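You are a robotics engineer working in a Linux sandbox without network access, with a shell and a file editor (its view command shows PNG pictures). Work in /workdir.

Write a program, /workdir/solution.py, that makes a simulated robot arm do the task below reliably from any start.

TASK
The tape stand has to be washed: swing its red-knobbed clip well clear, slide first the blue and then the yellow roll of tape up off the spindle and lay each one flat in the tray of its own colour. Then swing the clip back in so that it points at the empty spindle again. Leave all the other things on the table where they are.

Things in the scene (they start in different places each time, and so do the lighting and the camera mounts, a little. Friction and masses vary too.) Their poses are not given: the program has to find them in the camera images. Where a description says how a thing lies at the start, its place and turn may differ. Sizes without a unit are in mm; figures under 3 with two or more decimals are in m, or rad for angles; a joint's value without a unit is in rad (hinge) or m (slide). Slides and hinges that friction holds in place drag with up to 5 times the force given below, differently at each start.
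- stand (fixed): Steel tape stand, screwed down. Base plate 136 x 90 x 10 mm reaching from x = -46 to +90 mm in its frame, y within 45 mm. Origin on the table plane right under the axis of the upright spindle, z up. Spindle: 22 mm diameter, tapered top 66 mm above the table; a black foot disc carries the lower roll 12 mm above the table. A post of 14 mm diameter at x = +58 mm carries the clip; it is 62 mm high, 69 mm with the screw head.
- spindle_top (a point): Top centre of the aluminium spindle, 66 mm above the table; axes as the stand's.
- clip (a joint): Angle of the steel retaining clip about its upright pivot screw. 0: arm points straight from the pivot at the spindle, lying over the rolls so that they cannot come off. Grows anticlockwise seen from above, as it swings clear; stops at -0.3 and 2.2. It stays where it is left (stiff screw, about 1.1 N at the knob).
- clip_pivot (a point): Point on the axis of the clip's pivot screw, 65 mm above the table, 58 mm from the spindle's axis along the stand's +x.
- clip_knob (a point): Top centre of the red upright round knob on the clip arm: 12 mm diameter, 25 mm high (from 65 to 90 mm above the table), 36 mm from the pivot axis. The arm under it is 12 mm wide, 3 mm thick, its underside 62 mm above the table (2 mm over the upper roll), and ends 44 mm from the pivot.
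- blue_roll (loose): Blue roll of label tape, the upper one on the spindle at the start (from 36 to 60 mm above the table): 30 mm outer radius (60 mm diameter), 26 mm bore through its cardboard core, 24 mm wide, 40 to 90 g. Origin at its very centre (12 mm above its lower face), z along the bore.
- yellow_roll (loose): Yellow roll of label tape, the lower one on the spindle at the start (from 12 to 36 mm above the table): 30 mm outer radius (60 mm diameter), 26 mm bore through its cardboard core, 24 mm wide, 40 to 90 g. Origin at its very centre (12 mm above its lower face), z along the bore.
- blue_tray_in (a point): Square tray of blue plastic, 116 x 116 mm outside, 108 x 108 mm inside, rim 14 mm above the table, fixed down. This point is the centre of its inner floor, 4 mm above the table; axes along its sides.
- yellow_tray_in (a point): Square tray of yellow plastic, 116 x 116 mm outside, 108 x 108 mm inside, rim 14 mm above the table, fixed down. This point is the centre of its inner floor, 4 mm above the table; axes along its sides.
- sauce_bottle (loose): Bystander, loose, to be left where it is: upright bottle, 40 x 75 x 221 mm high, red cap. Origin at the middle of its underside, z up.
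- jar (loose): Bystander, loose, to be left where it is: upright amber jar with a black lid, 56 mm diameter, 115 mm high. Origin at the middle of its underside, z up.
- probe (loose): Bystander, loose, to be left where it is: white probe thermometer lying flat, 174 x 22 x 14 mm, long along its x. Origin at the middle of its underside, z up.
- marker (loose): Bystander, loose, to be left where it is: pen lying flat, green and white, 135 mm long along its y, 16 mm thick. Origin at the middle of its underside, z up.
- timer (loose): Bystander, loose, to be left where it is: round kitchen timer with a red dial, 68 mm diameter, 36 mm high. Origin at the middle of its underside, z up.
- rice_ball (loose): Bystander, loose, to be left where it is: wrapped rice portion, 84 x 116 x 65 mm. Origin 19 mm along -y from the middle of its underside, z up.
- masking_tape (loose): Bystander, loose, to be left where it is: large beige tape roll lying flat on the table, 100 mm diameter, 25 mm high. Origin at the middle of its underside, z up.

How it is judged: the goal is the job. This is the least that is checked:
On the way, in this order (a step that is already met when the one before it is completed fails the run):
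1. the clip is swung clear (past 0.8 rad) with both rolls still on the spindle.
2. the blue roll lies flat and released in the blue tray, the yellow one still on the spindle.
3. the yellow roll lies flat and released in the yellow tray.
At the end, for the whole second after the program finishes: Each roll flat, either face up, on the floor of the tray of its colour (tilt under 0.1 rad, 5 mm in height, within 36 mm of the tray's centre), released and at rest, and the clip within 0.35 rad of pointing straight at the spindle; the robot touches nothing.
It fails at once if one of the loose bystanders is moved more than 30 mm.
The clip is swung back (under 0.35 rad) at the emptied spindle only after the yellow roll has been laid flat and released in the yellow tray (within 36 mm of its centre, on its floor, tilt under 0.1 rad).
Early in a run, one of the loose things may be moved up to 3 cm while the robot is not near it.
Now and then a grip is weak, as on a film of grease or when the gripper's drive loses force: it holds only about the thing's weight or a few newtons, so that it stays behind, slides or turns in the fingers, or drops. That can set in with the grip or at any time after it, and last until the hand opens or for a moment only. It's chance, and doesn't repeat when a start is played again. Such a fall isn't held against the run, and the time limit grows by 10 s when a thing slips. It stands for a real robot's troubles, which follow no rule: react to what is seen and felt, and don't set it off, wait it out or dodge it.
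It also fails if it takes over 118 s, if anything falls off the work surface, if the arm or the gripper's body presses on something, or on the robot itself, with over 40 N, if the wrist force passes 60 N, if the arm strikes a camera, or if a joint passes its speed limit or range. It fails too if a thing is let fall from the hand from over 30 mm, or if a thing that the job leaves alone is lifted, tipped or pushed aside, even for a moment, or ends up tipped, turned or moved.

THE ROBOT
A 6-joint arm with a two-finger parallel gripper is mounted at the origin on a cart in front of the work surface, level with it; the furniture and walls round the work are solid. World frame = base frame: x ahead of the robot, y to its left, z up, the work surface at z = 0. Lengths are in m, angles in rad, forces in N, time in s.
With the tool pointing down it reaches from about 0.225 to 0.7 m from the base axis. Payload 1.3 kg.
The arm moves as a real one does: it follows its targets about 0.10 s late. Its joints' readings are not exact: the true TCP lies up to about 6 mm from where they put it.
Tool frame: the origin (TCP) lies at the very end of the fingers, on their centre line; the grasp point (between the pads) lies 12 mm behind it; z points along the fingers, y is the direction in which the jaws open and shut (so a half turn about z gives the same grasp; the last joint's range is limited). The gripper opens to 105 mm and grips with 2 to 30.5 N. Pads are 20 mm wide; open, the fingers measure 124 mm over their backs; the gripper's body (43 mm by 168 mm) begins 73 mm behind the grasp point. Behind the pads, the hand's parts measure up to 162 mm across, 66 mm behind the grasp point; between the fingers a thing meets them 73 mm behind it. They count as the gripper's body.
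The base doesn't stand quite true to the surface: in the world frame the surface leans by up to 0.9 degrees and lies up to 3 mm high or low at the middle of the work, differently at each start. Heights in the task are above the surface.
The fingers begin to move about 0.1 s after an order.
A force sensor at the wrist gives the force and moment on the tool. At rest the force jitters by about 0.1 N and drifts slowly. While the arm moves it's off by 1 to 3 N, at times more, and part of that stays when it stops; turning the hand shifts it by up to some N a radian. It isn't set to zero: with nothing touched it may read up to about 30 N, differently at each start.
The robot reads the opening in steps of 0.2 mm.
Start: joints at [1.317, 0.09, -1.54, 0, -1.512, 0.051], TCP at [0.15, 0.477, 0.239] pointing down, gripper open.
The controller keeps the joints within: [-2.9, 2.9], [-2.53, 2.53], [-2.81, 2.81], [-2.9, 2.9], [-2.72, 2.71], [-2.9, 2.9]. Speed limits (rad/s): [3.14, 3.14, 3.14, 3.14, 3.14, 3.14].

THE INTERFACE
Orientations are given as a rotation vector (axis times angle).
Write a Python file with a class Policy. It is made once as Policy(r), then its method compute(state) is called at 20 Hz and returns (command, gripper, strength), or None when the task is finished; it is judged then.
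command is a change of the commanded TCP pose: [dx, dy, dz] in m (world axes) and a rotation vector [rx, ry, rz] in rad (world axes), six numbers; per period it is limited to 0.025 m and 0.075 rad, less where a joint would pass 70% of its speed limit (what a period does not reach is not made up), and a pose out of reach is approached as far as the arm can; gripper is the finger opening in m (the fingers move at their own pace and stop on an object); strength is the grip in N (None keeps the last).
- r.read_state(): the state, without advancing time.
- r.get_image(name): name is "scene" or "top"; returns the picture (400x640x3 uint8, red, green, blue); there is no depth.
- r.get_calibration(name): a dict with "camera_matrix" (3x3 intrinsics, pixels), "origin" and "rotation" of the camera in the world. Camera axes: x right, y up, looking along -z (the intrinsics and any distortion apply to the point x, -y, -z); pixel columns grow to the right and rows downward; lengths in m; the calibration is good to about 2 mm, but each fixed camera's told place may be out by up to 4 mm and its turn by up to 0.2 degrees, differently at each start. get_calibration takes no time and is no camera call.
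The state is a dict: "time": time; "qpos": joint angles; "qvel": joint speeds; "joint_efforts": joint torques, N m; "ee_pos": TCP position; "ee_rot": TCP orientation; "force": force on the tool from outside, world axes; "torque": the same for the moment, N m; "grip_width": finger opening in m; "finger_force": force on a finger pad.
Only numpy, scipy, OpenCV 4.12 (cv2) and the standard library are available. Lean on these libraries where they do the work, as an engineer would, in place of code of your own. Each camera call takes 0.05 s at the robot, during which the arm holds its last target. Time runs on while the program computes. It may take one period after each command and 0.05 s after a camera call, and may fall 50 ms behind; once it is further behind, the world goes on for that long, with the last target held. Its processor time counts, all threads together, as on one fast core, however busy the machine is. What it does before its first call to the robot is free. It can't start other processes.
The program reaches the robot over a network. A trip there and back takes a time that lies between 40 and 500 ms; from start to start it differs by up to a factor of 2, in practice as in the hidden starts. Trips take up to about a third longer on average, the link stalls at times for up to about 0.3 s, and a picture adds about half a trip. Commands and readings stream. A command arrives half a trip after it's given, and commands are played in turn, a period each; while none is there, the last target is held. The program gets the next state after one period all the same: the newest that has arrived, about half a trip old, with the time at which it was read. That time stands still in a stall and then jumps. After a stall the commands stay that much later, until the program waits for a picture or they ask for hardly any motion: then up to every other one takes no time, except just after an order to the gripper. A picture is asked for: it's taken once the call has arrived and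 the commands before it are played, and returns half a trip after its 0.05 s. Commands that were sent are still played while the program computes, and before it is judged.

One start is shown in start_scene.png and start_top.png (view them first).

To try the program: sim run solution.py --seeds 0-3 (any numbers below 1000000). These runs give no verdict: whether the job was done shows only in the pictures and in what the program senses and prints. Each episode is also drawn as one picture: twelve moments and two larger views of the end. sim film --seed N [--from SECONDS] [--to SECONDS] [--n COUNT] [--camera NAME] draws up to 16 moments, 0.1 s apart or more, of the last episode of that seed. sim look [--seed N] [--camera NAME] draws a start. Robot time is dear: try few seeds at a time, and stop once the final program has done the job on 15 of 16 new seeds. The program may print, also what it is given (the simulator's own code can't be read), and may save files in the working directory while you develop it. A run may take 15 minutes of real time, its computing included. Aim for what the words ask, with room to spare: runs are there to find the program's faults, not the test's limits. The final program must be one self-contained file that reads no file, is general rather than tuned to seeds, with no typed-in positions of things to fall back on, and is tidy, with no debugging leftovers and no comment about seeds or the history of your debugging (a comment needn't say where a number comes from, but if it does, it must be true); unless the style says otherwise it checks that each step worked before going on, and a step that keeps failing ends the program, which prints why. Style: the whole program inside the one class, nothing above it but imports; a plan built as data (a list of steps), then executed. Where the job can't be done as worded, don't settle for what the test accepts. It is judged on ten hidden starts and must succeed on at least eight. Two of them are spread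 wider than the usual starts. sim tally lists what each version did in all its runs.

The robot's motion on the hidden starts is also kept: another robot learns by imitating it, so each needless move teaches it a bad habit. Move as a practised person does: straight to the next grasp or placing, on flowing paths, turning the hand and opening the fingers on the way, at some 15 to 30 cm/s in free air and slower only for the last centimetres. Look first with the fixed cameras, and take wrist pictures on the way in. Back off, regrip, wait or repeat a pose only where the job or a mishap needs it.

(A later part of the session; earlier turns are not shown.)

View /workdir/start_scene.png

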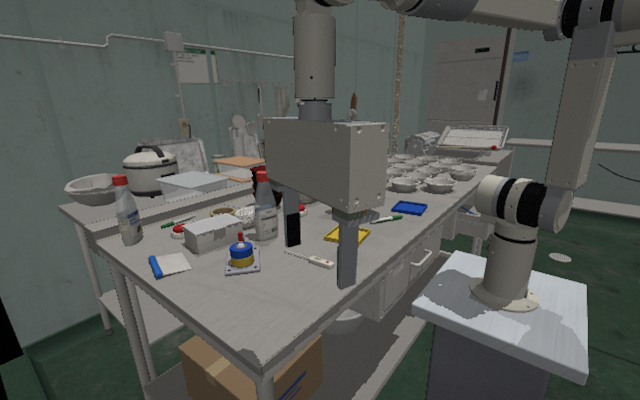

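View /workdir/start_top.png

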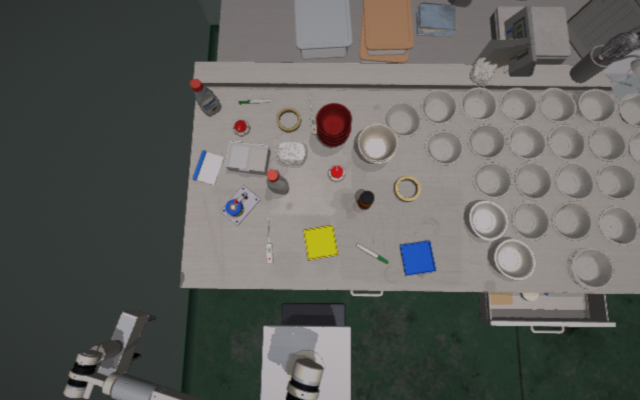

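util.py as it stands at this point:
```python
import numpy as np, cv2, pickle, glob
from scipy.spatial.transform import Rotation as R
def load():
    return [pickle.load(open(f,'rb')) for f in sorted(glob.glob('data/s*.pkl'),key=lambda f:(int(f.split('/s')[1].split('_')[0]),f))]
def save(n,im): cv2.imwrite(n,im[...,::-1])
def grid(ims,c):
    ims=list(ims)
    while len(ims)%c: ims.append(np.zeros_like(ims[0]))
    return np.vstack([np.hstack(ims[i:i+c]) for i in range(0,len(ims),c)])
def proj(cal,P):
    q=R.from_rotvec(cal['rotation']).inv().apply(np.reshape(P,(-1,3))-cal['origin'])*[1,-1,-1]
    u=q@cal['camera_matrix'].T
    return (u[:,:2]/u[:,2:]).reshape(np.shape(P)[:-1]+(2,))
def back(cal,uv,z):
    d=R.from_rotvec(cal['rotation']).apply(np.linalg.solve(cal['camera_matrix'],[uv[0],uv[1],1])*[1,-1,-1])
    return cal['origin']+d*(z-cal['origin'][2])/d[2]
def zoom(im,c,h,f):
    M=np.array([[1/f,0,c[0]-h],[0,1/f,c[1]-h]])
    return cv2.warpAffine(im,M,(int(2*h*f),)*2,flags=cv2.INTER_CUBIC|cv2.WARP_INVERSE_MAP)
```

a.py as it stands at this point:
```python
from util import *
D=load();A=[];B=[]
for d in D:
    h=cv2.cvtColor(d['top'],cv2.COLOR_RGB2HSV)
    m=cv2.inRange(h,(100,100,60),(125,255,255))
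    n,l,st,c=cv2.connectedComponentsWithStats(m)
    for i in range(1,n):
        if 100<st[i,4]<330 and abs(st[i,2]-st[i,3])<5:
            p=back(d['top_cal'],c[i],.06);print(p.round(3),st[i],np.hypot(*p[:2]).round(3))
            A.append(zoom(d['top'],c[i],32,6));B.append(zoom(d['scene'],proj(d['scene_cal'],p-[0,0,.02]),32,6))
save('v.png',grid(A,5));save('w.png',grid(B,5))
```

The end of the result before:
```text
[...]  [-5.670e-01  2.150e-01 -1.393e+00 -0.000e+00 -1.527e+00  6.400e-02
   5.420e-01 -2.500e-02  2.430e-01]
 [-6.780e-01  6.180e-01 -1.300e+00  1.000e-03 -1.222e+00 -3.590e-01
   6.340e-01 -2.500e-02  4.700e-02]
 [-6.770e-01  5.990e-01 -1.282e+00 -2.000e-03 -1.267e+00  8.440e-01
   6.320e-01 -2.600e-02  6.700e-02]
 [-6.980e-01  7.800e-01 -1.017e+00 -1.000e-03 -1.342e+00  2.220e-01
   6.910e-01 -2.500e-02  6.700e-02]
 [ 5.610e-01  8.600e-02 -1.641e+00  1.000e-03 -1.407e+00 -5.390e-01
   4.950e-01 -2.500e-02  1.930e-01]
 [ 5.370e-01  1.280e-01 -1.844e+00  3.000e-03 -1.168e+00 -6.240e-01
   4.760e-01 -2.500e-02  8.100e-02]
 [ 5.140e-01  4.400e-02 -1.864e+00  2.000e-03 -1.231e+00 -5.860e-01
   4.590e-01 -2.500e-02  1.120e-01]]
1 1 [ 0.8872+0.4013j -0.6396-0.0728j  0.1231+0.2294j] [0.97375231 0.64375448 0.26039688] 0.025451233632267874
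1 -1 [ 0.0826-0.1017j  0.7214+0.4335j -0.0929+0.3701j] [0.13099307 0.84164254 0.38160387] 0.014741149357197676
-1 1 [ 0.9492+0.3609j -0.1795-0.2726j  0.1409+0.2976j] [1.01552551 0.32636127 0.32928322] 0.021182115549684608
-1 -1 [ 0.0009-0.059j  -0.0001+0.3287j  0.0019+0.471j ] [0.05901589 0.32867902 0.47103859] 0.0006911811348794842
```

```bash
cd /workdir; cat > solution.py <<'E'
from itertools import product
from types import SimpleNamespace

import cv2
import numpy as np
from scipy import ndimage, optimize
from scipy.spatial.transform import Rotation


class Policy:
    """Swings the clip clear, lays both rolls in their trays and swings the clip back.

    A pose is (x, y, z, yaw, pitch): the TCP, the hand's turn about the vertical and its lean
    about the jaw axis. Actions are generators that yield one command per period and return
    None if they worked, or else the reason why not.
    """

    PERIOD = 0.05
    TRIES = 4

    # The stand, in its own frame.
    PIVOT = np.array([0.058, 0.0])
    SCREWS = np.array([[x, y, 0.011] for x in (-0.034, 0.078) for y in (-0.034, 0.034)])
    SPINDLE_TOP = 0.066
    KNOB_ARM = 0.036
    KNOB_TOP = 0.090
    CLIP_CLEAR = 1.5
    CLIP_TOLERANCE = 0.2

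    # Rolls and trays.
    ROLL_RADIUS = 0.030
    ROLL_WIDTH = 0.024
    SEAT = {"blue": 0.036, "yellow": 0.012}
    TRAY_SIZE = 0.116
    TRAY_FLOOR = 0.004
    HUES = {"blue": (100, 125), "yellow": (18, 38), "red": (170, 8)}

    # Grasps: TCP heights, openings and strengths.
    KNOB_Z = 0.072
    ROLL_Z = 0.007  # above the roll's lower face
    KNOB_OPENING, KNOB_GRIP = 0.044, 7.0
    ROLL_OPENING, ROLL_GRIP = 0.086, 18.0
    STIFFNESS = 3300.0  # N/m, of the arm at the TCP

    # Motion.
    SPEED, CREEP, ACCELERATION = 0.28, 0.022, 0.8
    TURN_LENGTH = 0.22  # m of path that a radian of turning counts as
    CRUISE_Z = 0.120

    def __init__(self, r):
        self.robot = r
        self.camera = r.get_calibration("top")
        self.state = r.read_state()
        self.rotation = Rotation.from_rotvec(self.state["ee_rot"])
        heading = self.rotation.apply([1, 0, 0])
        self.pose = np.r_[self.state["ee_pos"], np.arctan2(heading[1], heading[0]), 0.0]
        self.opening, self.strength = self.state["grip_width"], self.KNOB_GRIP
        self.stand = None
        self.trays = {}
        self.rolls = {}  # colour -> where the roll lies, or None once it is lost
        self.bystanders = {}
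        self.clip = None  # angle, or None once it is in doubt
        self.felt = np.zeros(2)  # from where the camera sees the stand to where the hand finds it
        self.picture = None
        self.commands = self.execute(self.make_plan())

    def compute(self, state):
        self.state = state
        return next(self.commands, None)

    # ---------------------------------------------------------------- plan

    def make_plan(self):
        """Steps as (name, action, arguments, step to go on from if it fails)."""
        return [
            ("survey", self.survey, (), "survey"),
            ("grip closed clip", self.grip_knob, (self.CLIP_CLEAR,), "grip closed clip"),
            ("swing clip clear", self.swing_clip, (self.CLIP_CLEAR,), "grip closed clip"),
            ("grip blue", self.grip_roll, ("blue",), "grip blue"),
            ("lay blue", self.lay_roll, ("blue",), "grip blue"),
            ("grip yellow", self.grip_roll, ("yellow",), "grip yellow"),
            ("check blue", self.check_roll, ("blue",), "grip blue"),
            ("lay yellow", self.lay_roll, ("yellow",), "grip yellow"),
            ("grip open clip", self.grip_knob, (0.0,), "grip open clip"),
            ("check yellow", self.check_roll, ("yellow",), "grip yellow"),
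            ("swing clip back", self.swing_clip, (0.0,), "grip open clip"),
            ("check clip", self.check_clip, (), "grip open clip"),
        ]

    def execute(self, plan):
        names = [step[0] for step in plan]
        failures = dict.fromkeys(names, 0)
        index = 0
        while index < len(plan):
            name, action, arguments, resume = plan[index]
            fault = yield from action(*arguments)
            if fault is None:
                index += 1
                continue
            failures[name] += 1
            print(f"{self.state['time']:.1f} s, {name}: {fault}")
            if failures[name] == self.TRIES:
                print(f"Giving up: '{name}' failed {self.TRIES} times.")
                return
            index = names.index(resume)
        print("Done.")

    # ---------------------------------------------------------------- actions

    def survey(self):
        self.look()
        yield self.command(self.pose)
        for colour in self.SEAT:
            self.trays[colour] = self.find_tray(colour)
            if self.trays[colour] is None:
                return f"the {colour} tray is not in sight"
        self.stand = self.find_stand()
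        if self.stand is None:
            return "the stand is not in sight"
        self.rolls = {colour: self.on_spindle(colour) for colour in self.SEAT}
        self.clip = self.find_clip()
        return None

    def grip_knob(self, target):
        if self.clip is None:
            yield from self.withdraw()
            self.clip = self.find_clip()
            if self.clip is None:
                return "the knob is not in sight"
        self.swing = self.choose_swing(self.clip, target)
        if not (yield from self.reach(self.swing[0], self.KNOB_TOP + 0.005, self.KNOB_OPENING)):
            self.clip = None
            return "the fingers met something on the way down"
        yield from self.close(0.0, self.KNOB_GRIP)
        if not self.holds_knob():
            self.clip = None
            return "the fingers missed the knob"
        return None

    def swing_clip(self, target):
        held = yield from self.follow(self.swing, self.SPEED, self.holds_knob)
        held = held and (yield from self.hold(3, self.holds_knob))
        self.clip = target if held else None
        yield from self.release()
        return None if held else "the knob slipped"

    def check_clip(self):
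        yield from self.withdraw()
        self.clip = self.find_clip()
        if self.clip is None:
            return "the knob is not in sight"
        if abs(self.clip) > self.CLIP_TOLERANCE:
            self.felt += self.turned([0, self.KNOB_ARM * self.clip], self.stand.yaw)
            return f"the clip is {self.clip:.2f} rad off"
        return None

    def grip_roll(self, colour):
        roll = self.rolls[colour]
        xy = roll.xy + self.felt if roll.on_spindle else roll.xy
        yaws = self.stand.yaw + np.linspace(-0.9, 0.9, 19)
        goal = self.choose_pose([[*xy, roll.z + self.ROLL_Z, yaw, 0] for yaw in yaws],
                                0.3 * (yaws - self.stand.yaw) ** 2, self.ROLL_OPENING)
        entry = self.SPINDLE_TOP + 0.012
        if not (yield from self.reach(goal, entry, self.ROLL_OPENING)):
            return "the fingers met something on the way down"
        unloaded = self.state["force"]
        yield from self.close(1.5 * self.ROLL_RADIUS, self.ROLL_GRIP)
        if not self.holds_roll():
            return "the fingers missed the roll"
        jaw = self.turned([0, 1], goal[3])
        self.strain = jaw * (jaw @ (self.state["force"] - unloaded)[:2]) / self.STIFFNESS
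        self.felt += self.strain
        return None

    def lay_roll(self, colour):
        tray = self.trays[colour]
        z = self.TRAY_FLOOR + self.ROLL_Z
        goal = self.choose_pose([[*tray.xy, z - 0.014, yaw, 0] for yaw in np.arange(0, np.pi, 0.1)],
                                0.0, self.ROLL_OPENING)
        yield self.command(self.pose + np.r_[self.strain, 0, 0, 0])
        path = self.route(goal, z + 0.025, carrying=True)
        last = path[:, 2] < z + 0.010
        last[:len(path) // 2] = False
        self.forces = []
        yield from self.follow(path, np.where(last, self.CREEP, self.SPEED),
                               lambda: self.holds_roll() and not self.touches(z + 0.02))
        if not self.holds_roll():
            return "the roll slipped"
        yield from self.release()
        return None

    def check_roll(self, colour):
        yield from ()
        return None

    # ---------------------------------------------------------------- hand

    def holds_knob(self):
        return 0.007 < self.state["grip_width"] < 0.018

    def holds_roll(self):
        return 0.052 < self.state["grip_width"] < 0.070

    def touches(self, below):
        if self.pose[2] > below:
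            self.forces = []
            return False
        self.forces.append(self.state["force"][2])
        return self.forces[-1] - min(self.forces[-6:]) > 3.0

    def close(self, opening, strength):
        """Grips, and takes a picture while the fingers move."""
        self.opening, self.strength = opening, strength
        yield self.command(self.pose)
        self.look()
        yield from self.hold(20, lambda: self.state["finger_force"] < strength / 2
                             and self.state["grip_width"] > opening + 0.002)
        yield from self.hold(1)

    def release(self):
        self.opening = self.state["grip_width"] + 0.016
        self.strength = self.ROLL_GRIP
        self.pose[2] += 0
        rest = self.pose.copy()
        rest[2] = max(rest[2], self.state["ee_pos"][2] - 0.001)
        yield self.command(rest)
        yield from self.hold(4)

    # ---------------------------------------------------------------- motion

    @staticmethod
    def orientation(poses):
        return Rotation.from_euler("yz", np.asarray(poses)[..., [4, 3]]) * Rotation.from_euler("x", np.pi)

    @staticmethod
    def turned(xy, angle):
        cos, sin = np.cos(angle), np.sin(angle)
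        return np.stack([cos * xy[0] - sin * xy[1], sin * xy[0] + cos * xy[1]], axis=-1)

    def command(self, pose):
        rotation = self.orientation(pose)
        change = np.r_[pose[:3] - self.pose[:3], (rotation * self.rotation.inv()).as_rotvec()]
        self.pose, self.rotation = pose, rotation
        return change, self.opening, self.strength

    def hold(self, periods, proceed=lambda: True):
        for _ in range(periods):
            if not proceed():
                return False
            yield self.command(self.pose)
        return True

    def follow(self, path, limit, proceed=lambda: True):
        """Plays a dense path within speed and acceleration limits, as long as proceed() holds."""
        steps = np.diff(path, axis=0) * [1, 1, 1, self.TURN_LENGTH, self.TURN_LENGTH]
        lengths = np.linalg.norm(steps, axis=1) + 1e-9
        along = np.r_[0, np.cumsum(lengths)]
        bends = np.linalg.norm(np.diff(steps / lengths[:, None], axis=0), axis=1)
        cornering = self.ACCELERATION * (lengths[1:] + lengths[:-1]) / (2 * bends + 1e-9)
        squared = np.minimum(np.square(limit), np.r_[0, cornering, 0])
        gain = 2 * self.ACCELERATION * np.abs(along[:, None] - along)
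        speed = np.sqrt((squared + gain).min(axis=1))
        times = np.r_[0, np.cumsum(2 * lengths / (speed[1:] + speed[:-1] + 1e-9))]
        ticks = np.arange(0, times[-1] + 2 * self.PERIOD, self.PERIOD)
        poses = np.column_stack([np.interp(ticks, times, column) for column in path.T])
        for pose in ndimage.convolve1d(poses, [0.25, 0.5, 0.25], axis=0, mode="nearest"):
            if not proceed():
                return False
            yield self.command(pose)
        return True

    def reach(self, goal, entry, opening):
        """Brings the empty hand down to a grasp, setting its opening on the way."""
        path = self.route(goal, entry)
        remaining = np.linalg.norm(path[:, :3] - goal[:3], axis=1)
        start = self.pose[2]
        self.forces = []

        def free():
            if self.pose[2] > min(start + 0.025, self.CRUISE_Z - 0.01):
                self.opening = opening
            return True

        return (yield from self.follow(path, np.minimum(self.SPEED, 0.05 + 4 * remaining), free))

    def withdraw(self):
        """Draws the hand back towards the base, out of the camera's way, and looks."""
        if self.state["finger_force"] > 0:
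            yield from self.release()
        goal = np.r_[self.pose[:2], self.CRUISE_Z + 0.01, self.pose[3], 0]
        radius = np.linalg.norm(goal[:2])
        goal[:2] *= max(radius - 0.18, 0.27) / radius
        yield from self.follow(self.route(goal, goal[2]), self.SPEED)
        self.look()

    def route(self, goal, entry, carrying=False):
        """The shortest arch to the goal that keeps clear; it goes straight down below entry."""
        best, best_cost = None, np.inf
        for height, bow in product((self.CRUISE_Z, 0.16, 0.27), (0, 0.04, -0.04, 0.09, -0.09, 0.16, -0.16)):
            path = self.arch(goal, entry, height, bow)
            length = np.linalg.norm(np.diff(path[:, :3], axis=0), axis=1).sum()
            if length < best_cost:
                crowding = self.crowding(path[::4], self.ROLL_OPENING, self.tall_things(), carrying)
                cramped = np.maximum(0.26 - np.linalg.norm(path[:, :2], axis=1), 0).max()
                cost = length + 0.5 * crowding.max() + crowding.mean() + 10 * cramped
                if cost < best_cost:
                    best, best_cost = path, cost
        return best

    def arch(self, goal, entry, height, bow):
        """Straight up, round a corner, across (bowed sideways), round a corner, straight down."""
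        start = self.pose
        leave = max(start[2], self.KNOB_TOP if self.at_stand(start) else start[2] + 0.02)
        first, last = max(height, start[2]), max(height, goal[2])
        leave = min(leave, first)
        span = goal[:2] - start[:2]
        distance = np.linalg.norm(span) + 1e-9
        corner = min(0.5, 0.09 / distance)
        t = np.linspace(0, 1, 41)[1:]
        share = np.r_[np.zeros(21), corner * t ** 2, corner + (1 - 2 * corner) * t,
                      1 - corner * (1 - t) ** 2, np.ones(40)]
        drop = np.r_[np.zeros(21), (first - leave) * (1 - t) ** 2, np.zeros(40), (last - entry) * t ** 2]
        z = first + (last - first) * share[:len(drop)] - drop
        z[:21] = np.linspace(start[2], leave, 21)
        path = start + np.outer(share, goal - start)
        path[:, :2] += np.outer(4 * share * (1 - share), bow * self.turned(span, np.pi / 2) / distance)
        path[:, 2] = np.r_[z, entry + (goal[2] - entry) * t]
        return path[np.r_[True, np.linalg.norm(np.diff(path, axis=0), axis=1) > 1e-7]]

    def at_stand(self, pose):
        return np.linalg.norm(pose[:2] - self.stand.xy) < 0.12

    # ---------------------------------------------------------------- keeping clear

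    def tall_things(self):
        """Upright cylinders as (x, y, radius, height, wanted clearance)."""
        shapes = {"bottle": [(0.040, 0.150), (0.028, 0.225)], "jar": [(0.032, 0.118)]}
        return [(*thing.xy, radius, height, 0.05)
                for name, thing in self.bystanders.items() for radius, height in shapes[name]]

    def clip_parts(self):
        parts = [(*self.stand_point(self.PIVOT), 0.007, 0.069, 0.018)]
        if self.clip is not None:
            parts.append((*self.knob_point(self.clip), 0.008, self.KNOB_TOP, 0.018))
        return parts

    def crowding(self, poses, opening, cylinders, carrying=False):
        """For each pose, a cost that grows as the hand comes nearer than wanted to a cylinder."""
        outer = opening / 2 + 0.010
        points = [*product((-0.022, 0.022), np.linspace(-0.084, 0.084, 13), (-0.078,)),
                  *product((-0.022, 0.0, 0.022), (-0.084, 0.0, 0.084), (-0.078, -0.17)),
                  *product((-0.04, 0.04), (-0.04, 0.04), (-0.22, -0.32)),
                  *product((-0.010, 0.010), (-outer, outer), (0.0,))]
        if carrying:
            points += product((-0.028, 0.028), (-0.02, 0.02), (0.015,))
        points = poses[:, None, :3] + np.array(points) @ self.orientation(poses).as_matrix().transpose(0, 2, 1)
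        cost = np.zeros(len(poses))
        for x, y, radius, height, wanted in cylinders:
            beside = np.hypot(points[..., 0] - x, points[..., 1] - y) - radius
            gap = np.maximum(beside, 1.5 * (points[..., 2] - height)).min(axis=1)
            cost += 6 * np.maximum(1 - gap / wanted, 0) ** 2
        return cost

    def turning_cost(self, poses):
        """Cost of turning the hand from where it is; prohibitive near the last joint's stop."""
        last_joint = np.arctan2(poses[:, 1], poses[:, 0]) - poses[:, 3]
        return 0.25 * np.abs(poses[:, 3] - self.pose[3]) + 100 * (np.abs(last_joint) > 2.5)

    def choose_pose(self, poses, cost, opening):
        """The best of the poses, each of which may also be taken a half turn round."""
        poses = np.array(poses)
        cost = cost + self.crowding(poses, opening, self.tall_things() + self.clip_parts())
        poses = np.vstack([poses + [0, 0, 0, half * np.pi, 0] for half in range(-2, 3)])
        return poses[np.argmin(np.tile(cost, 5) + self.turning_cost(poses))]

    def choose_swing(self, start, end):
        """The knob's arc, the jaws kept as square to the clip's arm as the bystanders allow."""
        angles = np.linspace(start, end, 41)
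        arc = np.column_stack([self.knob_point(angles), np.full(41, self.KNOB_Z),
                               self.stand.yaw + angles, np.zeros(41)])
        options = []
        for first, last in product((-0.8, -0.55, -0.3, 0, 0.3, 0.55, 0.8), repeat=2):
            path = arc + np.outer(np.linspace(first, last, 41), [0, 0, 0, 1, 0])
            cost = (self.crowding(path[::10], self.KNOB_OPENING, self.tall_things()).max()
                    + 0.5 * (first ** 2 + last ** 2) + 0.35 * abs(path[-1, 3] - path[0, 3]))
            for half in range(-2, 3):
                turned = path + [0, 0, 0, half * np.pi, 0]
                options.append((cost + self.turning_cost(turned[[0, -1]]).mean(), turned))
        return min(options, key=lambda option: option[0])[1]

    def stand_point(self, xy):
        return self.stand.xy + self.felt + self.turned(xy, self.stand.yaw)

    def knob_point(self, angle):
        return self.stand_point(self.PIVOT) - self.turned([self.KNOB_ARM, 0], self.stand.yaw + angle)

    def on_spindle(self, colour):
        return SimpleNamespace(xy=self.stand.xy, z=self.SEAT[colour], on_spindle=True)

    # ---------------------------------------------------------------- vision

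    def look(self):
        self.picture = self.robot.get_image("top")
        self.hsv = cv2.cvtColor(self.picture, cv2.COLOR_RGB2HSV)
        self.find_bystanders()

    def project(self, points):
        rays = Rotation.from_rotvec(self.camera["rotation"]).inv().apply(points - self.camera["origin"])
        pixels = (rays * [1, -1, -1]) @ self.camera["camera_matrix"].T
        return pixels[..., :2] / pixels[..., 2:]

    def unproject(self, pixels, z):
        """Where the rays through the pixels meet the level z."""
        rays = np.insert(np.asarray(pixels, float), 2, 1.0, axis=-1) @ np.linalg.inv(self.camera["camera_matrix"]).T
        rays = Rotation.from_rotvec(self.camera["rotation"]).apply(rays * [1, -1, -1])
        origin = self.camera["origin"]
        return origin[:2] + rays[..., :2] * (z - origin[2]) / rays[..., 2:]

    def sample(self, image, points):
        return ndimage.map_coordinates(image, self.project(points).T[::-1], order=1)

    def mask(self, colour):
        low, high = self.HUES[colour]
        hue, saturation, value = cv2.split(self.hsv)
        within = (hue >= low) & (hue <= high) if low < high else (hue >= low) | (hue <= high)
        return (within & (saturation > 105) & (value > 50)).astype(np.uint8)

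    def blobs(self, mask, z):
        """The mask's blobs within the arm's workspace, measured at the level z."""
        found = []
        for contour in cv2.findContours(mask, cv2.RETR_EXTERNAL, cv2.CHAIN_APPROX_NONE)[0]:
            if len(contour) >= 12:
                outline = self.unproject(contour[:, 0], z).astype(np.float32)
                centre, sides, _ = cv2.minAreaRect(outline)
                if centre[0] > 0.2 and np.hypot(*centre) < 0.85:
                    found.append(SimpleNamespace(xy=np.array(centre), sides=np.sort(sides), contour=contour,
                                                 area=cv2.contourArea(outline)))
        return found

    @staticmethod
    def peak(image, pixel, spread):
        """The sub-pixel centre of the image's bright spot next to a pixel (mean shift)."""
        for _ in range(8):
            patch = np.maximum(cv2.getRectSubPix(image, (11, 11), tuple(map(float, pixel))), 0) + 1e-9
            window = cv2.getGaussianKernel(11, spread)
            pixel = pixel + np.array(ndimage.center_of_mass(patch * window * window.T))[::-1] - 5
        return pixel

    def find_tray(self, colour):
        trays = [blob for blob in self.blobs(self.mask(colour), 0.011)
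                 if np.allclose(blob.sides, self.TRAY_SIZE, atol=0.018) and blob.area > 0.82 * blob.sides.prod()]
        return max(trays, key=lambda blob: blob.area, default=None)

    def find_stand(self):
        """Finds the spindle inside the blue roll, then fits the plate's four dark screws."""
        rolls = [blob for blob in self.blobs(self.mask("blue"), 0.058)
                 if np.allclose(blob.sides, 2 * self.ROLL_RADIUS, atol=0.014)]
        if not rolls:
            return None
        roll = max(rolls, key=lambda blob: blob.area)
        white = self.picture.min(axis=2).astype(np.float32)
        pixel = self.project(np.r_[roll.xy, 0.060])
        white -= np.median(cv2.getRectSubPix(white, (11, 11), tuple(pixel))) + 25
        spindle = self.unproject(self.peak(white, pixel, 2.0), 0.064)
        grey = self.picture.mean(axis=2, dtype=np.float32) + 1
        dark = 1 - grey / cv2.morphologyEx(grey, cv2.MORPH_CLOSE, np.ones((5, 5)))

        def screws(x, y, yaw):
            return Rotation.from_euler("z", yaw).apply(self.SCREWS) + [x, y, 0]

        knob = self.find_red_spot(spindle, 0.036)
        if knob is None:
            return None
        yaws = np.arctan2(*(knob - spindle)[::-1]) + np.arange(-0.8, 0.8, 0.02)
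        yaw = max(yaws, key=lambda yaw: np.sqrt(self.sample(dark, screws(*spindle, yaw)) + 0.01).sum())
        seen = self.unproject([self.peak(dark - 0.05, pixel, 1.3) for pixel in self.project(screws(*spindle, yaw))],
                              self.SCREWS[0, 2])
        fit = optimize.least_squares(lambda p: 1000 * np.r_[(screws(*p)[:, :2] - seen).ravel(), p[:2] - spindle],
                                     [*spindle, yaw], loss="cauchy", f_scale=1.5)
        return SimpleNamespace(xy=fit.x[:2], yaw=fit.x[2])

    def find_red_spot(self, centre, radius):
        """The knob's place, if it is seen within a radius of the centre."""
        level = self.KNOB_TOP - 0.005
        red = self.picture[..., 0].astype(np.float32) - self.picture[..., 1:].max(axis=2) - 40
        pixels = np.argwhere((red > 20) & (self.mask("red") > 0))[:, ::-1]
        if len(pixels):
            pixels = pixels[np.linalg.norm(self.unproject(pixels, level) - centre, axis=1) < radius]
        if len(pixels) < 2:
            return None
        return self.unproject(self.peak(red, np.median(pixels, axis=0), 1.8), level)

    def find_clip(self):
        pivot = self.stand_point(self.PIVOT) - self.felt
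        knob = self.find_red_spot(pivot, self.KNOB_ARM + 0.012)
        if knob is None:
            return None
        x, y = self.turned(pivot - knob, -self.stand.yaw)
        return np.arctan2(y, x)

    def find_bystanders(self):
        """Finds the bottle by its pale red cap and the jar by its black lid, and follows them later."""
        saturation, value = self.hsv[..., 1], self.hsv[..., 2]
        disc = cv2.getStructuringElement(cv2.MORPH_ELLIPSE, (7, 7))
        dark = cv2.morphologyEx((value < 0.55 * np.percentile(value, 70)).astype(np.uint8), cv2.MORPH_OPEN, disc)
        red = cv2.morphologyEx(self.mask("red") & (value > 130), cv2.MORPH_OPEN, disc)
        for name, mask, z, size, shade in (("bottle", red, 0.215, 0.036, saturation),
                                           ("jar", dark, 0.100, 0.062, value)):
            found = [blob for blob in self.blobs(mask, z) if np.allclose(blob.sides, size, rtol=0.35)]
            known = self.bystanders.get(name)
            if self.stand is not None:
                found = [blob for blob in found if known is not None and np.linalg.norm(blob.xy - known.xy) < 0.04
                         and abs(blob.area / known.area - 1) < 0.2]
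            if found:
                self.bystanders[name] = min(found, key=lambda blob: self.sample(shade, np.r_[blob.xy, z][None])[0])
E
cat > off.py <<'E'
from util import *
import solution, time
np.set_printoptions(precision=3,suppress=True,linewidth=200)
class Rb:
    def __init__(s,d): s.d=d
    def get_image(s,n): return s.d[n]
    def get_calibration(s,n): return s.d[n+'_cal']
    def read_state(s): return s.d['state']
if __name__=='__main__':
  ims=[]
  for d in load():
    p=solution.Policy(Rb(d));t=time.process_time()
    g=p.survey()
    try:
        while True: next(g)
    except StopIteration as e: f=e.value
    t1=time.process_time()
    sw=p.choose_swing(p.clip,1.5);t2=time.process_time();path=p.route(sw[0],.095);t3=time.process_time()
    print(f,p.stand.xy,round(p.stand.yaw,2),round(p.clip,2),{k:(v.xy,v.sides) for k,v in p.bystanders.items()},sw[[0,-1],3]-p.stand.yaw,np.array([t1-t,t2-t1,t3-t2]))
    im=cv2.resize(d['top'],None,fx=2,fy=2,interpolation=cv2.INTER_CUBIC)
    pt=lambda q:tuple(np.round(p.project(np.array(q))*2+.5).astype(int).tolist())
    for k,v in p.bystanders.items(): cv2.circle(im,pt([*v.xy,.215 if k=='bottle' else .1]),14,(0,255,0),1)
    for v in p.trays.values(): cv2.circle(im,pt([*v.xy,.01]),2,(255,0,0),-1)
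    for s in p.SCREWS: cv2.circle(im,pt([*p.stand_point(s),.011]),3,(0,255,0),1)
    for q in path: cv2.circle(im,pt([*q[:2],0]),1,(255,0,255),-1)
    ims.append(im[260:580,360:940])
  save('v.png',grid(ims,3))
E
python3 off.py
```

View /workdir/v.png

```text
None [0.525 0.342] 0.8 0.27 {'bottle': (array([0.579, 0.167]), array([0.034, 0.035])), 'jar': (array([ 0.655, -0.159]), array([0.048, 0.053]))} [0.575 0.95 ] [0.135 0.017 0.005]
None [ 0.504 -0.097] -0.73 0.09 {'bottle': (array([0.654, 0.149]), array([0.034, 0.039]))} [0.643 1.2  ] [0.108 0.015 0.004]
None [0.42  0.222] 1.1 -0.05 {'bottle': (array([0.656, 0.274]), array([0.034, 0.037])), 'jar': (array([ 0.589, -0.215]), array([0.049, 0.077]))} [0.249 0.95 ] [0.096 0.017 0.005]
None [ 0.478 -0.418] -0.91 -0.14 {'bottle': (array([0.608, 0.179]), array([0.033, 0.038])), 'jar': (array([ 0.625, -0.187]), array([0.052, 0.064]))} [0.411 1.2  ] [0.086 0.016 0.004]
None [0.518 0.059] -0.55 0.28 {'bottle': (array([0.604, 0.171]), array([0.033, 0.034])), 'jar': (array([ 0.604, -0.165]), array([0.051, 0.066]))} [0.827 1.2  ] [0.087 0.017 0.006]
None [ 0.501 -0.352] -0.2 -0.04 {'bottle': (array([0.652, 0.187]), array([0.034, 0.035])), 'jar': (array([ 0.63 , -0.194]), array([0.051, 0.07 ]))} [0.506 1.2  ] [0.095 0.017 0.004]
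None [ 0.517 -0.321] 0.37 -0.11 {'bottle': (array([0.653, 0.191]), array([0.032, 0.034])), 'jar': (array([ 0.691, -0.218]), array([0.045, 0.05 ]))} [0.436 0.95 ] [0.078 0.019 0.005]
None [ 0.483 -0.366] -0.36 -0.08 {'bottle': (array([0.604, 0.185]), array([0.033, 0.037])), 'jar': (array([ 0.634, -0.197]), array([0.051, 0.073]))} [0.469 1.2  ] [0.099 0.018 0.004]
None [ 0.505 -0.358] -0.43 0.24 {'bottle': (array([0.712, 0.094]), array([0.034, 0.036])), 'jar': (array([ 0.598, -0.19 ]), array([0.049, 0.052]))} [0.791 1.2  ] [0.096 0.016 0.004]
None [ 0.424 -0.135] -0.43 -0.09 {'bottle': (array([0.639, 0.149]), array([0.033, 0.038])), 'jar': (array([ 0.601, -0.182]), array([0.048, 0.072]))} [0.457 1.2  ] [0.095 0.016 0.004]
None [ 0.532 -0.375] 0.99 0.33 {'bottle': (array([0.722, 0.062]), array([0.035, 0.035])), 'jar': (array([ 0.662, -0.157]), array([0.048, 0.082]))} [0.633 0.95 ] [0.091 0.016 0.005]
None [ 0.518 -0.094] 0.82 -0.11 {'bottle': (array([0.597, 0.151]), array([0.034, 0.037])), 'jar': (array([ 0.633, -0.223]), array([0.048, 0.049]))} [0.438 0.95 ] [0.115 0.016 0.004]
None [ 0.562 -0.328] -0.17 0.26 {'bottle': (array([0.616, 0.158]), array([0.033, 0.035])), 'jar': (array([ 0.658, -0.15 ]), array([0.05 , 0.072]))} [0.814 1.2  ] [0.093 0.018 0.005]
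None [ 0.402 -0.365] -0.28 0.19 {'bottle': (array([0.664, 0.161]), array([0.034, 0.035])), 'jar': (array([ 0.607, -0.196]), array([0.048, 0.054]))} [0.744 1.2  ] [0.09  0.017 0.004]
None [0.456 0.337] 1.06 0.06 {'bottle': (array([0.642, 0.223]), array([0.033, 0.038])), 'jar': (array([ 0.629, -0.159]), array([0.048, 0.066]))} [0.361 0.95 ] [0.097 0.021 0.004]
None [0.621 0.118] -0.27 0.27 {'bottle': (array([0.564, 0.251]), array([0.033, 0.034])), 'jar': (array([ 0.61 , -0.152]), array([0.046, 0.065]))} [0.823 1.2  ] [0.095 0.016 0.012]
None [ 0.372 -0.429] -0.34 -0.07 {'bottle': (array([0.651, 0.215]), array([0.034, 0.035])), 'jar': (array([ 0.607, -0.179]), array([0.049, 0.074]))} [0.482 1.2  ] [0.09  0.016 0.004]
None [ 0.457 -0.088] -0.41 0.06 {'bottle': (array([0.629, 0.183]), array([0.033, 0.036])), 'jar': (array([ 0.614, -0.195]), array([0.045, 0.053]))} [0.605 1.2  ] [0.09  0.016 0.004]
None [0.631 0.045] -0.15 0.13 {'bottle': (array([0.652, 0.169]), array([0.034, 0.036])), 'jar': (array([ 0.593, -0.209]), array([0.047, 0.049]))} [0.926 1.2  ] [0.078 0.017 0.013]
None [0.367 0.371] 0.11 0.18 {'bottle': (array([0.633, 0.164]), array([0.034, 0.035])), 'jar': (array([ 0.612, -0.154]), array([0.047, 0.064]))} [0.729 1.2  ] [0.072 0.016 0.004]
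```

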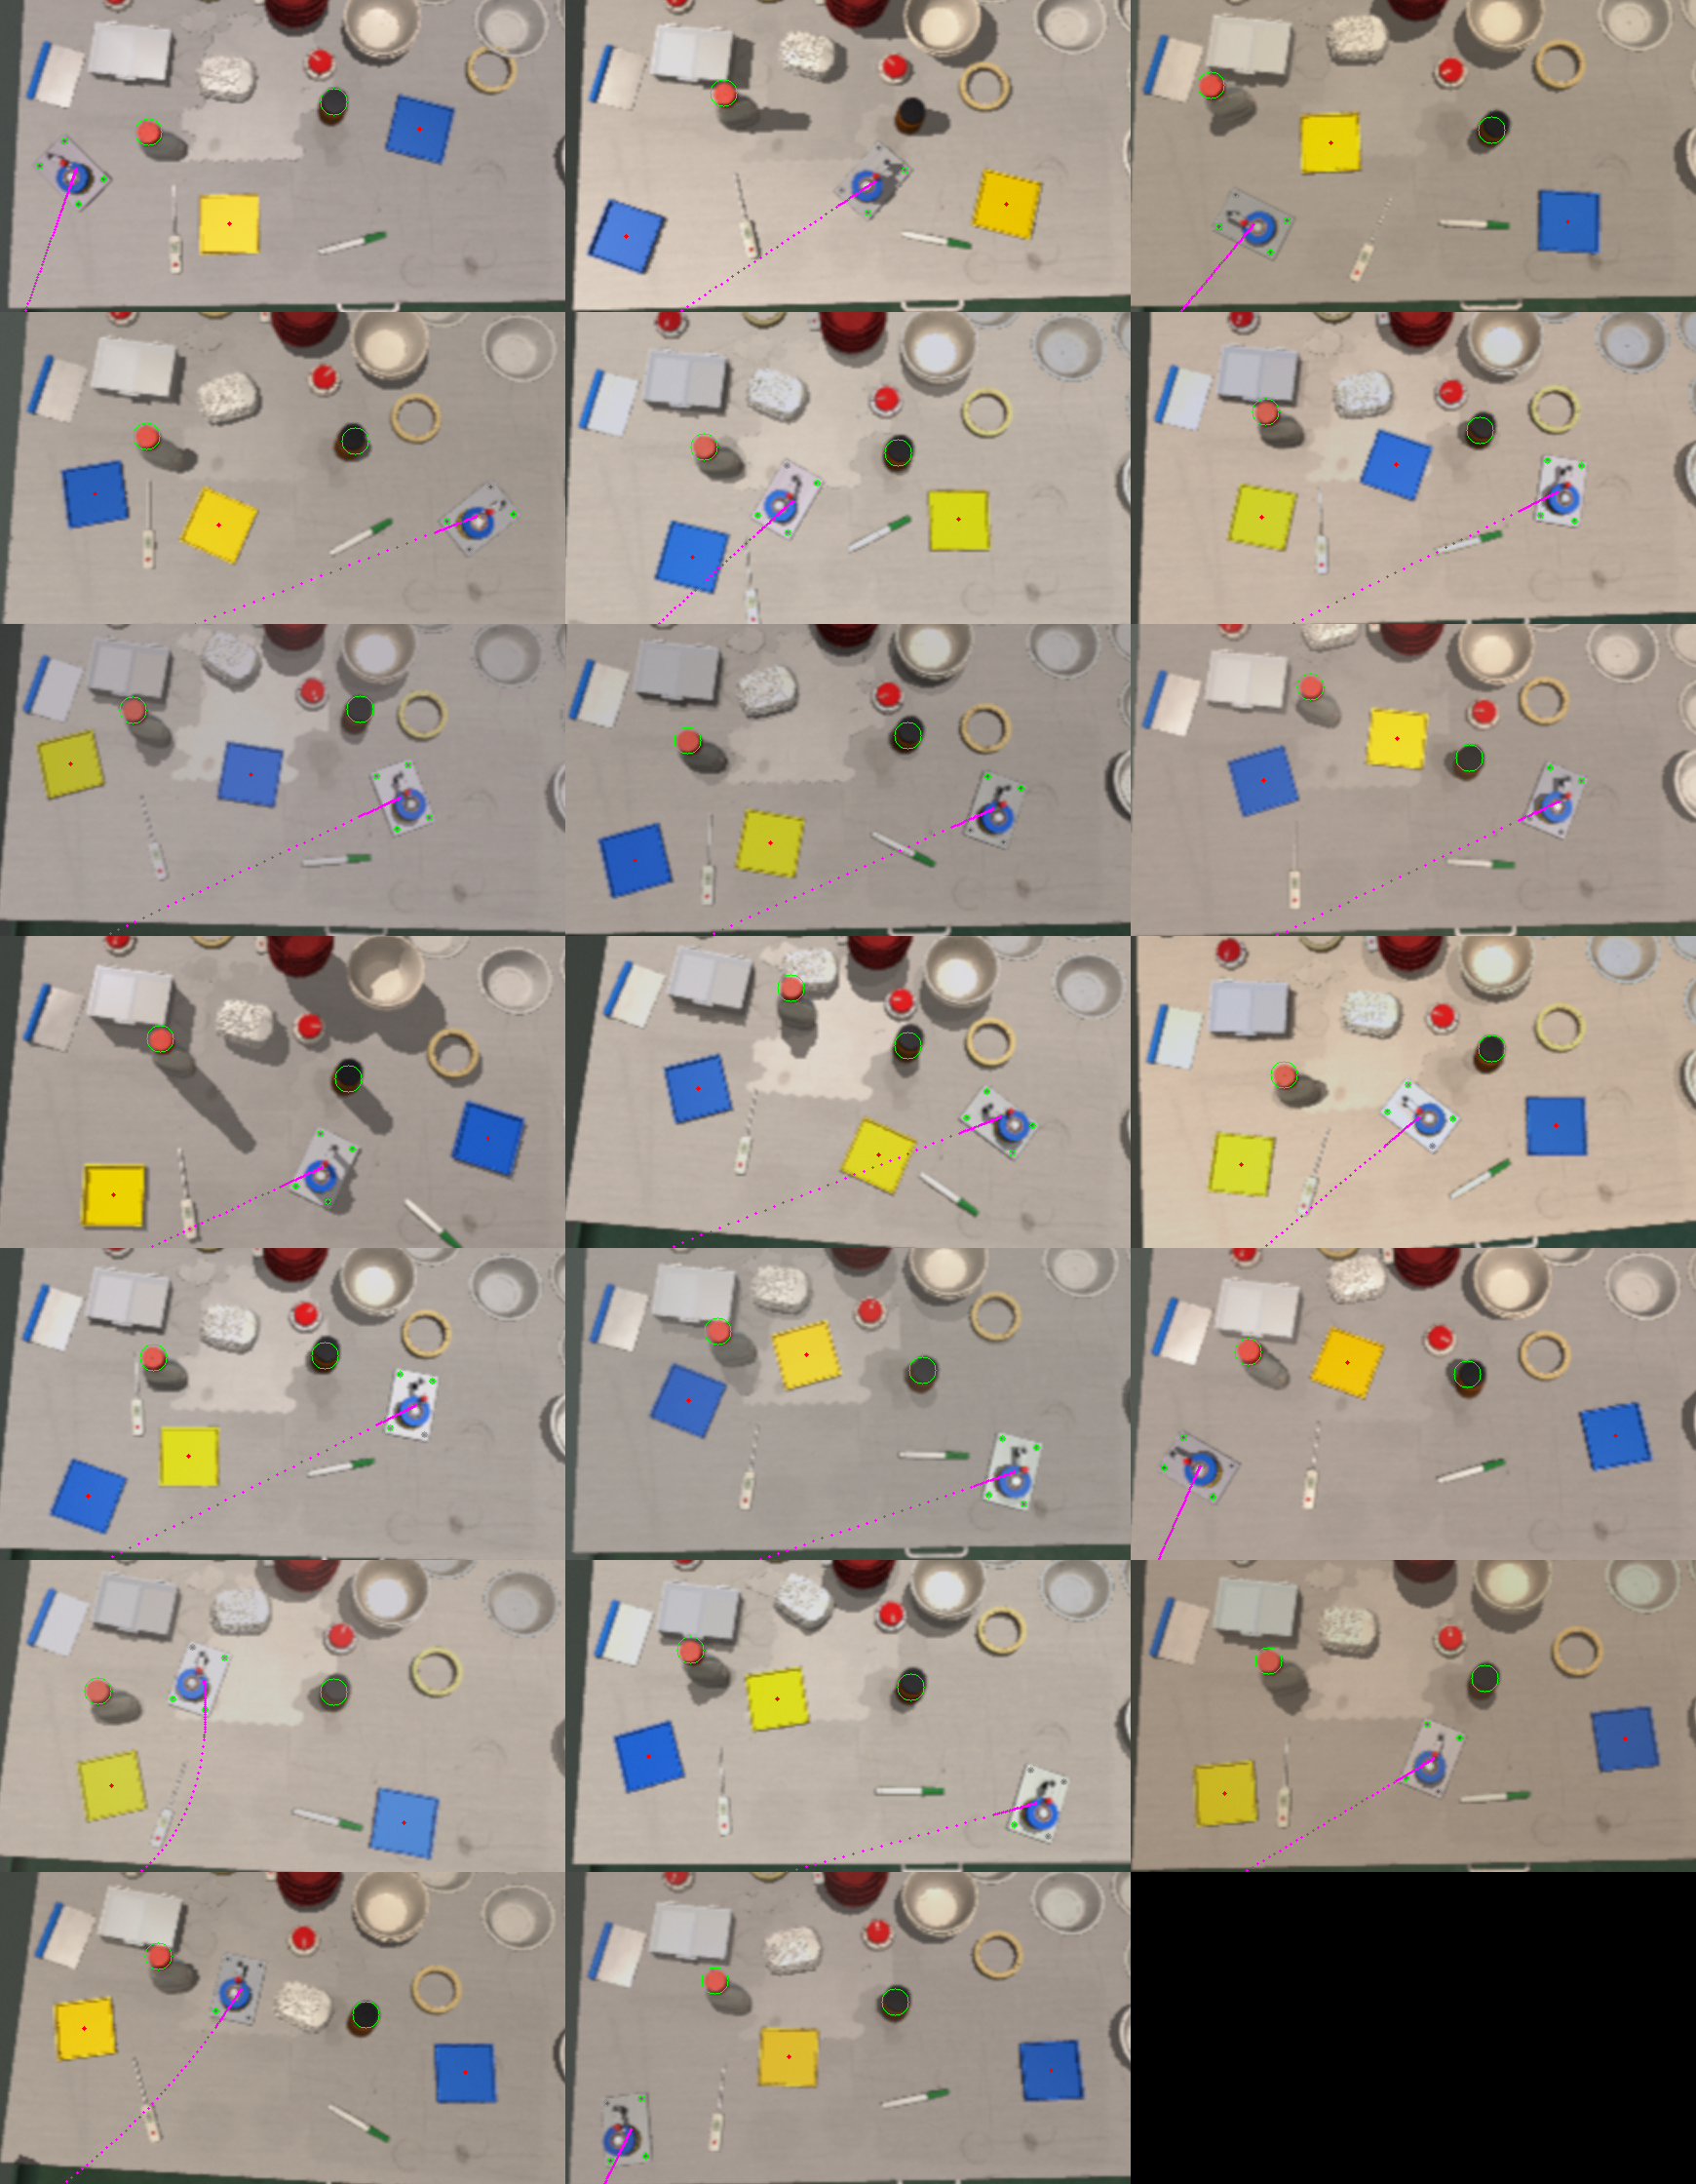

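```bash
cd /workdir; python3 - <<'E'
s=open('solution.py').read()
a=s.index("    def find_bystanders(self):")
s=s[:a]+'''    def find_bystanders(self):
        """Finds the bottle by its pale red cap and the jar by its black lid, and follows them later."""
        saturation, value = self.hsv[..., 1], self.hsv[..., 2]
        disc = cv2.getStructuringElement(cv2.MORPH_ELLIPSE, (7, 7))
        caps = cv2.morphologyEx(self.mask("red") & (value > 110), cv2.MORPH_OPEN, disc)
        blurred = cv2.blur(value, (5, 5))
        darkness = cv2.morphologyEx(blurred, cv2.MORPH_BLACKHAT, np.ones((25, 25)))
        lids = (darkness > 60) & (blurred < cv2.erode(blurred, np.ones((21, 21))) + 14.0)
        lids = cv2.morphologyEx(lids.astype(np.uint8), cv2.MORPH_OPEN, disc)
        for name, mask, z, size, shade in (("bottle", caps, 0.215, 0.036, saturation),
                                           ("jar", lids, 0.108, 0.048, blurred)):
            found = [blob for blob in self.blobs(mask, z) if np.allclose(blob.sides, size, rtol=0.45)]
            known = self.bystanders.get(name)
            if self.stand is not None:
                found = [blob for blob in found if known is not None and np.linalg.norm(blob.xy - known.xy) < 0.04
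                         and abs(blob.area / known.area - 1) < 0.2]
            if found:
                self.bystanders[name] = min(found, key=lambda blob: self.sample(shade, np.r_[blob.xy, z][None])[0])
'''
s=s.replace("0.5 * (first ** 2 + last ** 2)","1.0 * (first ** 2 + last ** 2)")
open('solution.py','w').write(s)
E
python3 off.py | cut -c1-210
cat > hook.py <<'E'

import pickle as _pk
class Policy(Policy):
    def __init__(s,r):
        s.log=[];s.pics=[];s.tag=''
        super().__init__(r)
    def look(s):
        super().look();s.pics.append((s.picture,s.state,s.tag,s.pose.copy()))
    def make_plan(s):
        def wrap(n,a):
            def f(*x):
                s.tag=n;return (yield from a(*x))
            return f
        return [(p[0],wrap(p[0],p[1]))+tuple(p[2:]) for p in super().make_plan()]
    def tamper(s,c): return c
    def compute(s,st):
        c=super().compute(st);s.log.append((st,s.pose.copy(),s.opening,s.tag))
        if c is None or len(s.log)%400==0:
            _pk.dump(dict(log=s.log,pics=s.pics,cal=s.camera,stand=s.stand,trays=s.trays,felt=s.felt,clip=s.clip),open('/workdir/logs/%s_%d.pkl'%(NAME,s.stand.xy[0]*1e5),'wb'))
        if c is None: print('id',int(s.stand.xy[0]*1e5),'felt',(s.felt*1000).round(1),'clip',s.clip)
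        return c if c is None else s.tamper(c)
E
mkdir -p logs; cat > dev.sh <<'E'
#!/bin/bash
# dev.sh name seeds [extra]
(cat solution.py; echo "NAME='$1'"; cat hook.py $3) > dev.py; sim run dev.py --seeds $2 | grep -v "printed:"
E
chmod +x dev.sh; ./dev.sh a 0-3
```

```text
None [0.525 0.342] 0.8 0.27 {'bottle': (array([0.578, 0.166]), array([0.034, 0.038])), 'jar': (array([ 0.649, -0.158]), array([0.033, 0.045]))} [0.575 1.2  ] [0.084 0.018 0.007]
None [ 0.504 -0.097] -0.73 0.09 {'bottle': (array([0.654, 0.149]), array([0.034, 0.039])), 'jar': (array([ 0.636, -0.189]), array([0.029, 0.034]))} [0.393 1.5  ] [0.1   0.018 0.018]
None [0.42  0.222] 1.1 -0.05 {'bottle': (array([0.655, 0.274]), array([0.036, 0.037])), 'jar': (array([ 0.598, -0.221]), array([0.032, 0.033]))} [0.249 1.2  ] [0.077 0.017 0.004]
None [ 0.478 -0.418] -0.91 -0.14 {'bottle': (array([0.608, 0.179]), array([0.035, 0.037])), 'jar': (array([ 0.631, -0.181]), array([0.032, 0.033]))} [0.161 1.5  ] [0.1   0.016 0.004]
None [0.518 0.059] -0.55 0.28 {'bottle': (array([0.604, 0.171]), array([0.033, 0.034])), 'jar': (array([ 0.612, -0.168]), array([0.029, 0.033]))} [0.827 1.5  ] [0.093 0.016 0.006]
None [ 0.501 -0.352] -0.2 -0.04 {'bottle': (array([0.651, 0.187]), array([0.034, 0.039])), 'jar': (array([ 0.635, -0.198]), array([0.029, 0.037]))} [0.256 1.5  ] [0.073 0.016 0.004]
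None [ 0.517 -0.321] 0.37 -0.11 {'bottle': (array([0.652, 0.19 ]), array([0.034, 0.035])), 'jar': (array([ 0.681, -0.212]), array([0.036, 0.061]))} [0.186 1.2  ] [0.077 0.016 0.004]
None [ 0.483 -0.366] -0.36 -0.08 {'bottle': (array([0.604, 0.185]), array([0.035, 0.037])), 'jar': (array([ 0.634, -0.195]), array([0.036, 0.055]))} [0.219 1.5  ] [0.07  0.016 0.004]
None [ 0.505 -0.358] -0.43 0.24 {'bottle': (array([0.71 , 0.094]), array([0.034, 0.039])), 'jar': (array([ 0.596, -0.189]), array([0.034, 0.037]))} [0.541 1.5  ] [0.07  0.016 0.004]
None [ 0.424 -0.135] -0.43 -0.09 {'bottle': (array([0.638, 0.149]), array([0.038, 0.039])), 'jar': (array([ 0.609, -0.184]), array([0.029, 0.037]))} [0.207 1.5  ] [0.072 0.016 0.004]
None [ 0.532 -0.375] 0.99 0.33 {'bottle': (array([0.722, 0.062]), array([0.035, 0.035])), 'jar': (array([ 0.662, -0.157]), array([0.032, 0.058]))} [0.333 0.95 ] [0.073 0.016 0.004]
None [ 0.518 -0.094] 0.82 -0.11 {'bottle': (array([0.597, 0.151]), array([0.035, 0.037]))} [0.188 1.2  ] [0.082 0.015 0.004]
None [ 0.562 -0.328] -0.17 0.26 {'bottle': (array([0.616, 0.158]), array([0.033, 0.035])), 'jar': (array([ 0.656, -0.149]), array([0.033, 0.058]))} [0.564 1.5  ] [0.104 0.017 0.005]
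None [ 0.402 -0.365] -0.28 0.19 {'bottle': (array([0.662, 0.16 ]), array([0.033, 0.039])), 'jar': (array([ 0.602, -0.197]), array([0.038, 0.049]))} [0.494 1.5  ] [0.099 0.016 0.004]
None [0.456 0.337] 1.06 0.06 {'bottle': (array([0.641, 0.221]), array([0.037, 0.042])), 'jar': (array([ 0.629, -0.167]), array([0.03 , 0.032]))} [0.361 1.2  ] [0.106 0.016 0.004]
None [0.621 0.118] -0.27 0.27 {'bottle': (array([0.564, 0.251]), array([0.033, 0.034])), 'jar': (array([ 0.607, -0.151]), array([0.039, 0.058]))} [0.273 1.5  ] [0.097 0.016 0.012]
None [ 0.372 -0.429] -0.34 -0.07 {'bottle': (array([0.65 , 0.216]), array([0.035, 0.036])), 'jar': (array([ 0.614, -0.181]), array([0.031, 0.04 ]))} [0.232 1.5  ] [0.099 0.024 0.004]
None [ 0.457 -0.088] -0.41 0.06 {'bottle': (array([0.627, 0.183]), array([0.035, 0.039])), 'jar': (array([ 0.61 , -0.193]), array([0.035, 0.044]))} [0.355 1.5  ] [0.097 0.016 0.004]
None [0.631 0.045] -0.15 0.13 {'bottle': (array([0.652, 0.169]), array([0.034, 0.036])), 'jar': (array([ 0.591, -0.207]), array([0.029, 0.03 ]))} [0.926 1.5  ] [0.098 0.016 0.013]
None [0.367 0.371] 0.11 0.18 {'bottle': (array([0.632, 0.163]), array([0.034, 0.038])), 'jar': (array([ 0.618, -0.158]), array([0.033, 0.034]))} [0.479 1.2  ] [0.08  0.019 0.005]
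seed 0: ran (36.79 s)
  peaks (forces smoothed over 0.04 s; joint_speed as a share of its limit): {'wrist_N': 35.24, 'joint_speed': 0.43}
    30.1 s, check clip: the clip is 0.28 rad off
    Done.
    id 47770 felt [7.7 5.8] clip -0.07278289559720795
seed 1: ran (28.16 s)
  peaks (forces smoothed over 0.04 s; joint_speed as a share of its limit): {'wrist_N': 20.32, 'joint_speed': 0.41}
    7.7 s, lay blue: the roll slipped
    Done.
    id 41994 felt [ 0.1 -0. ] clip 0.08609195580116957
seed 2: ran (27.43 s)
  peaks (forces smoothed over 0.04 s; joint_speed as a share of its limit): {'wrist_N': 25.3, 'joint_speed': 0.44}
    Done.
    id 50357 felt [-0.3 -0.5] clip -0.010566912675531387
seed 3: ran (34.45 s)
  peaks (forces smoothed over 0.04 s; joint_speed as a share of its limit): {'wrist_N': 30.45, 'joint_speed': 0.42}
    27.8 s, check clip: the clip is 0.24 rad off
    Done.
    id 52532 felt [-8.4  6.8] clip -0.04980062954870012
seed 0 drawn, picture: /workdir/pics/film_37_0.png
seed 1 drawn, picture: /workdir/pics/film_37_1.png
seed 2 drawn, picture: /workdir/pics/film_37_2.png
seed 3 drawn, picture: /workdir/pics/film_37_3.png
4 run
```

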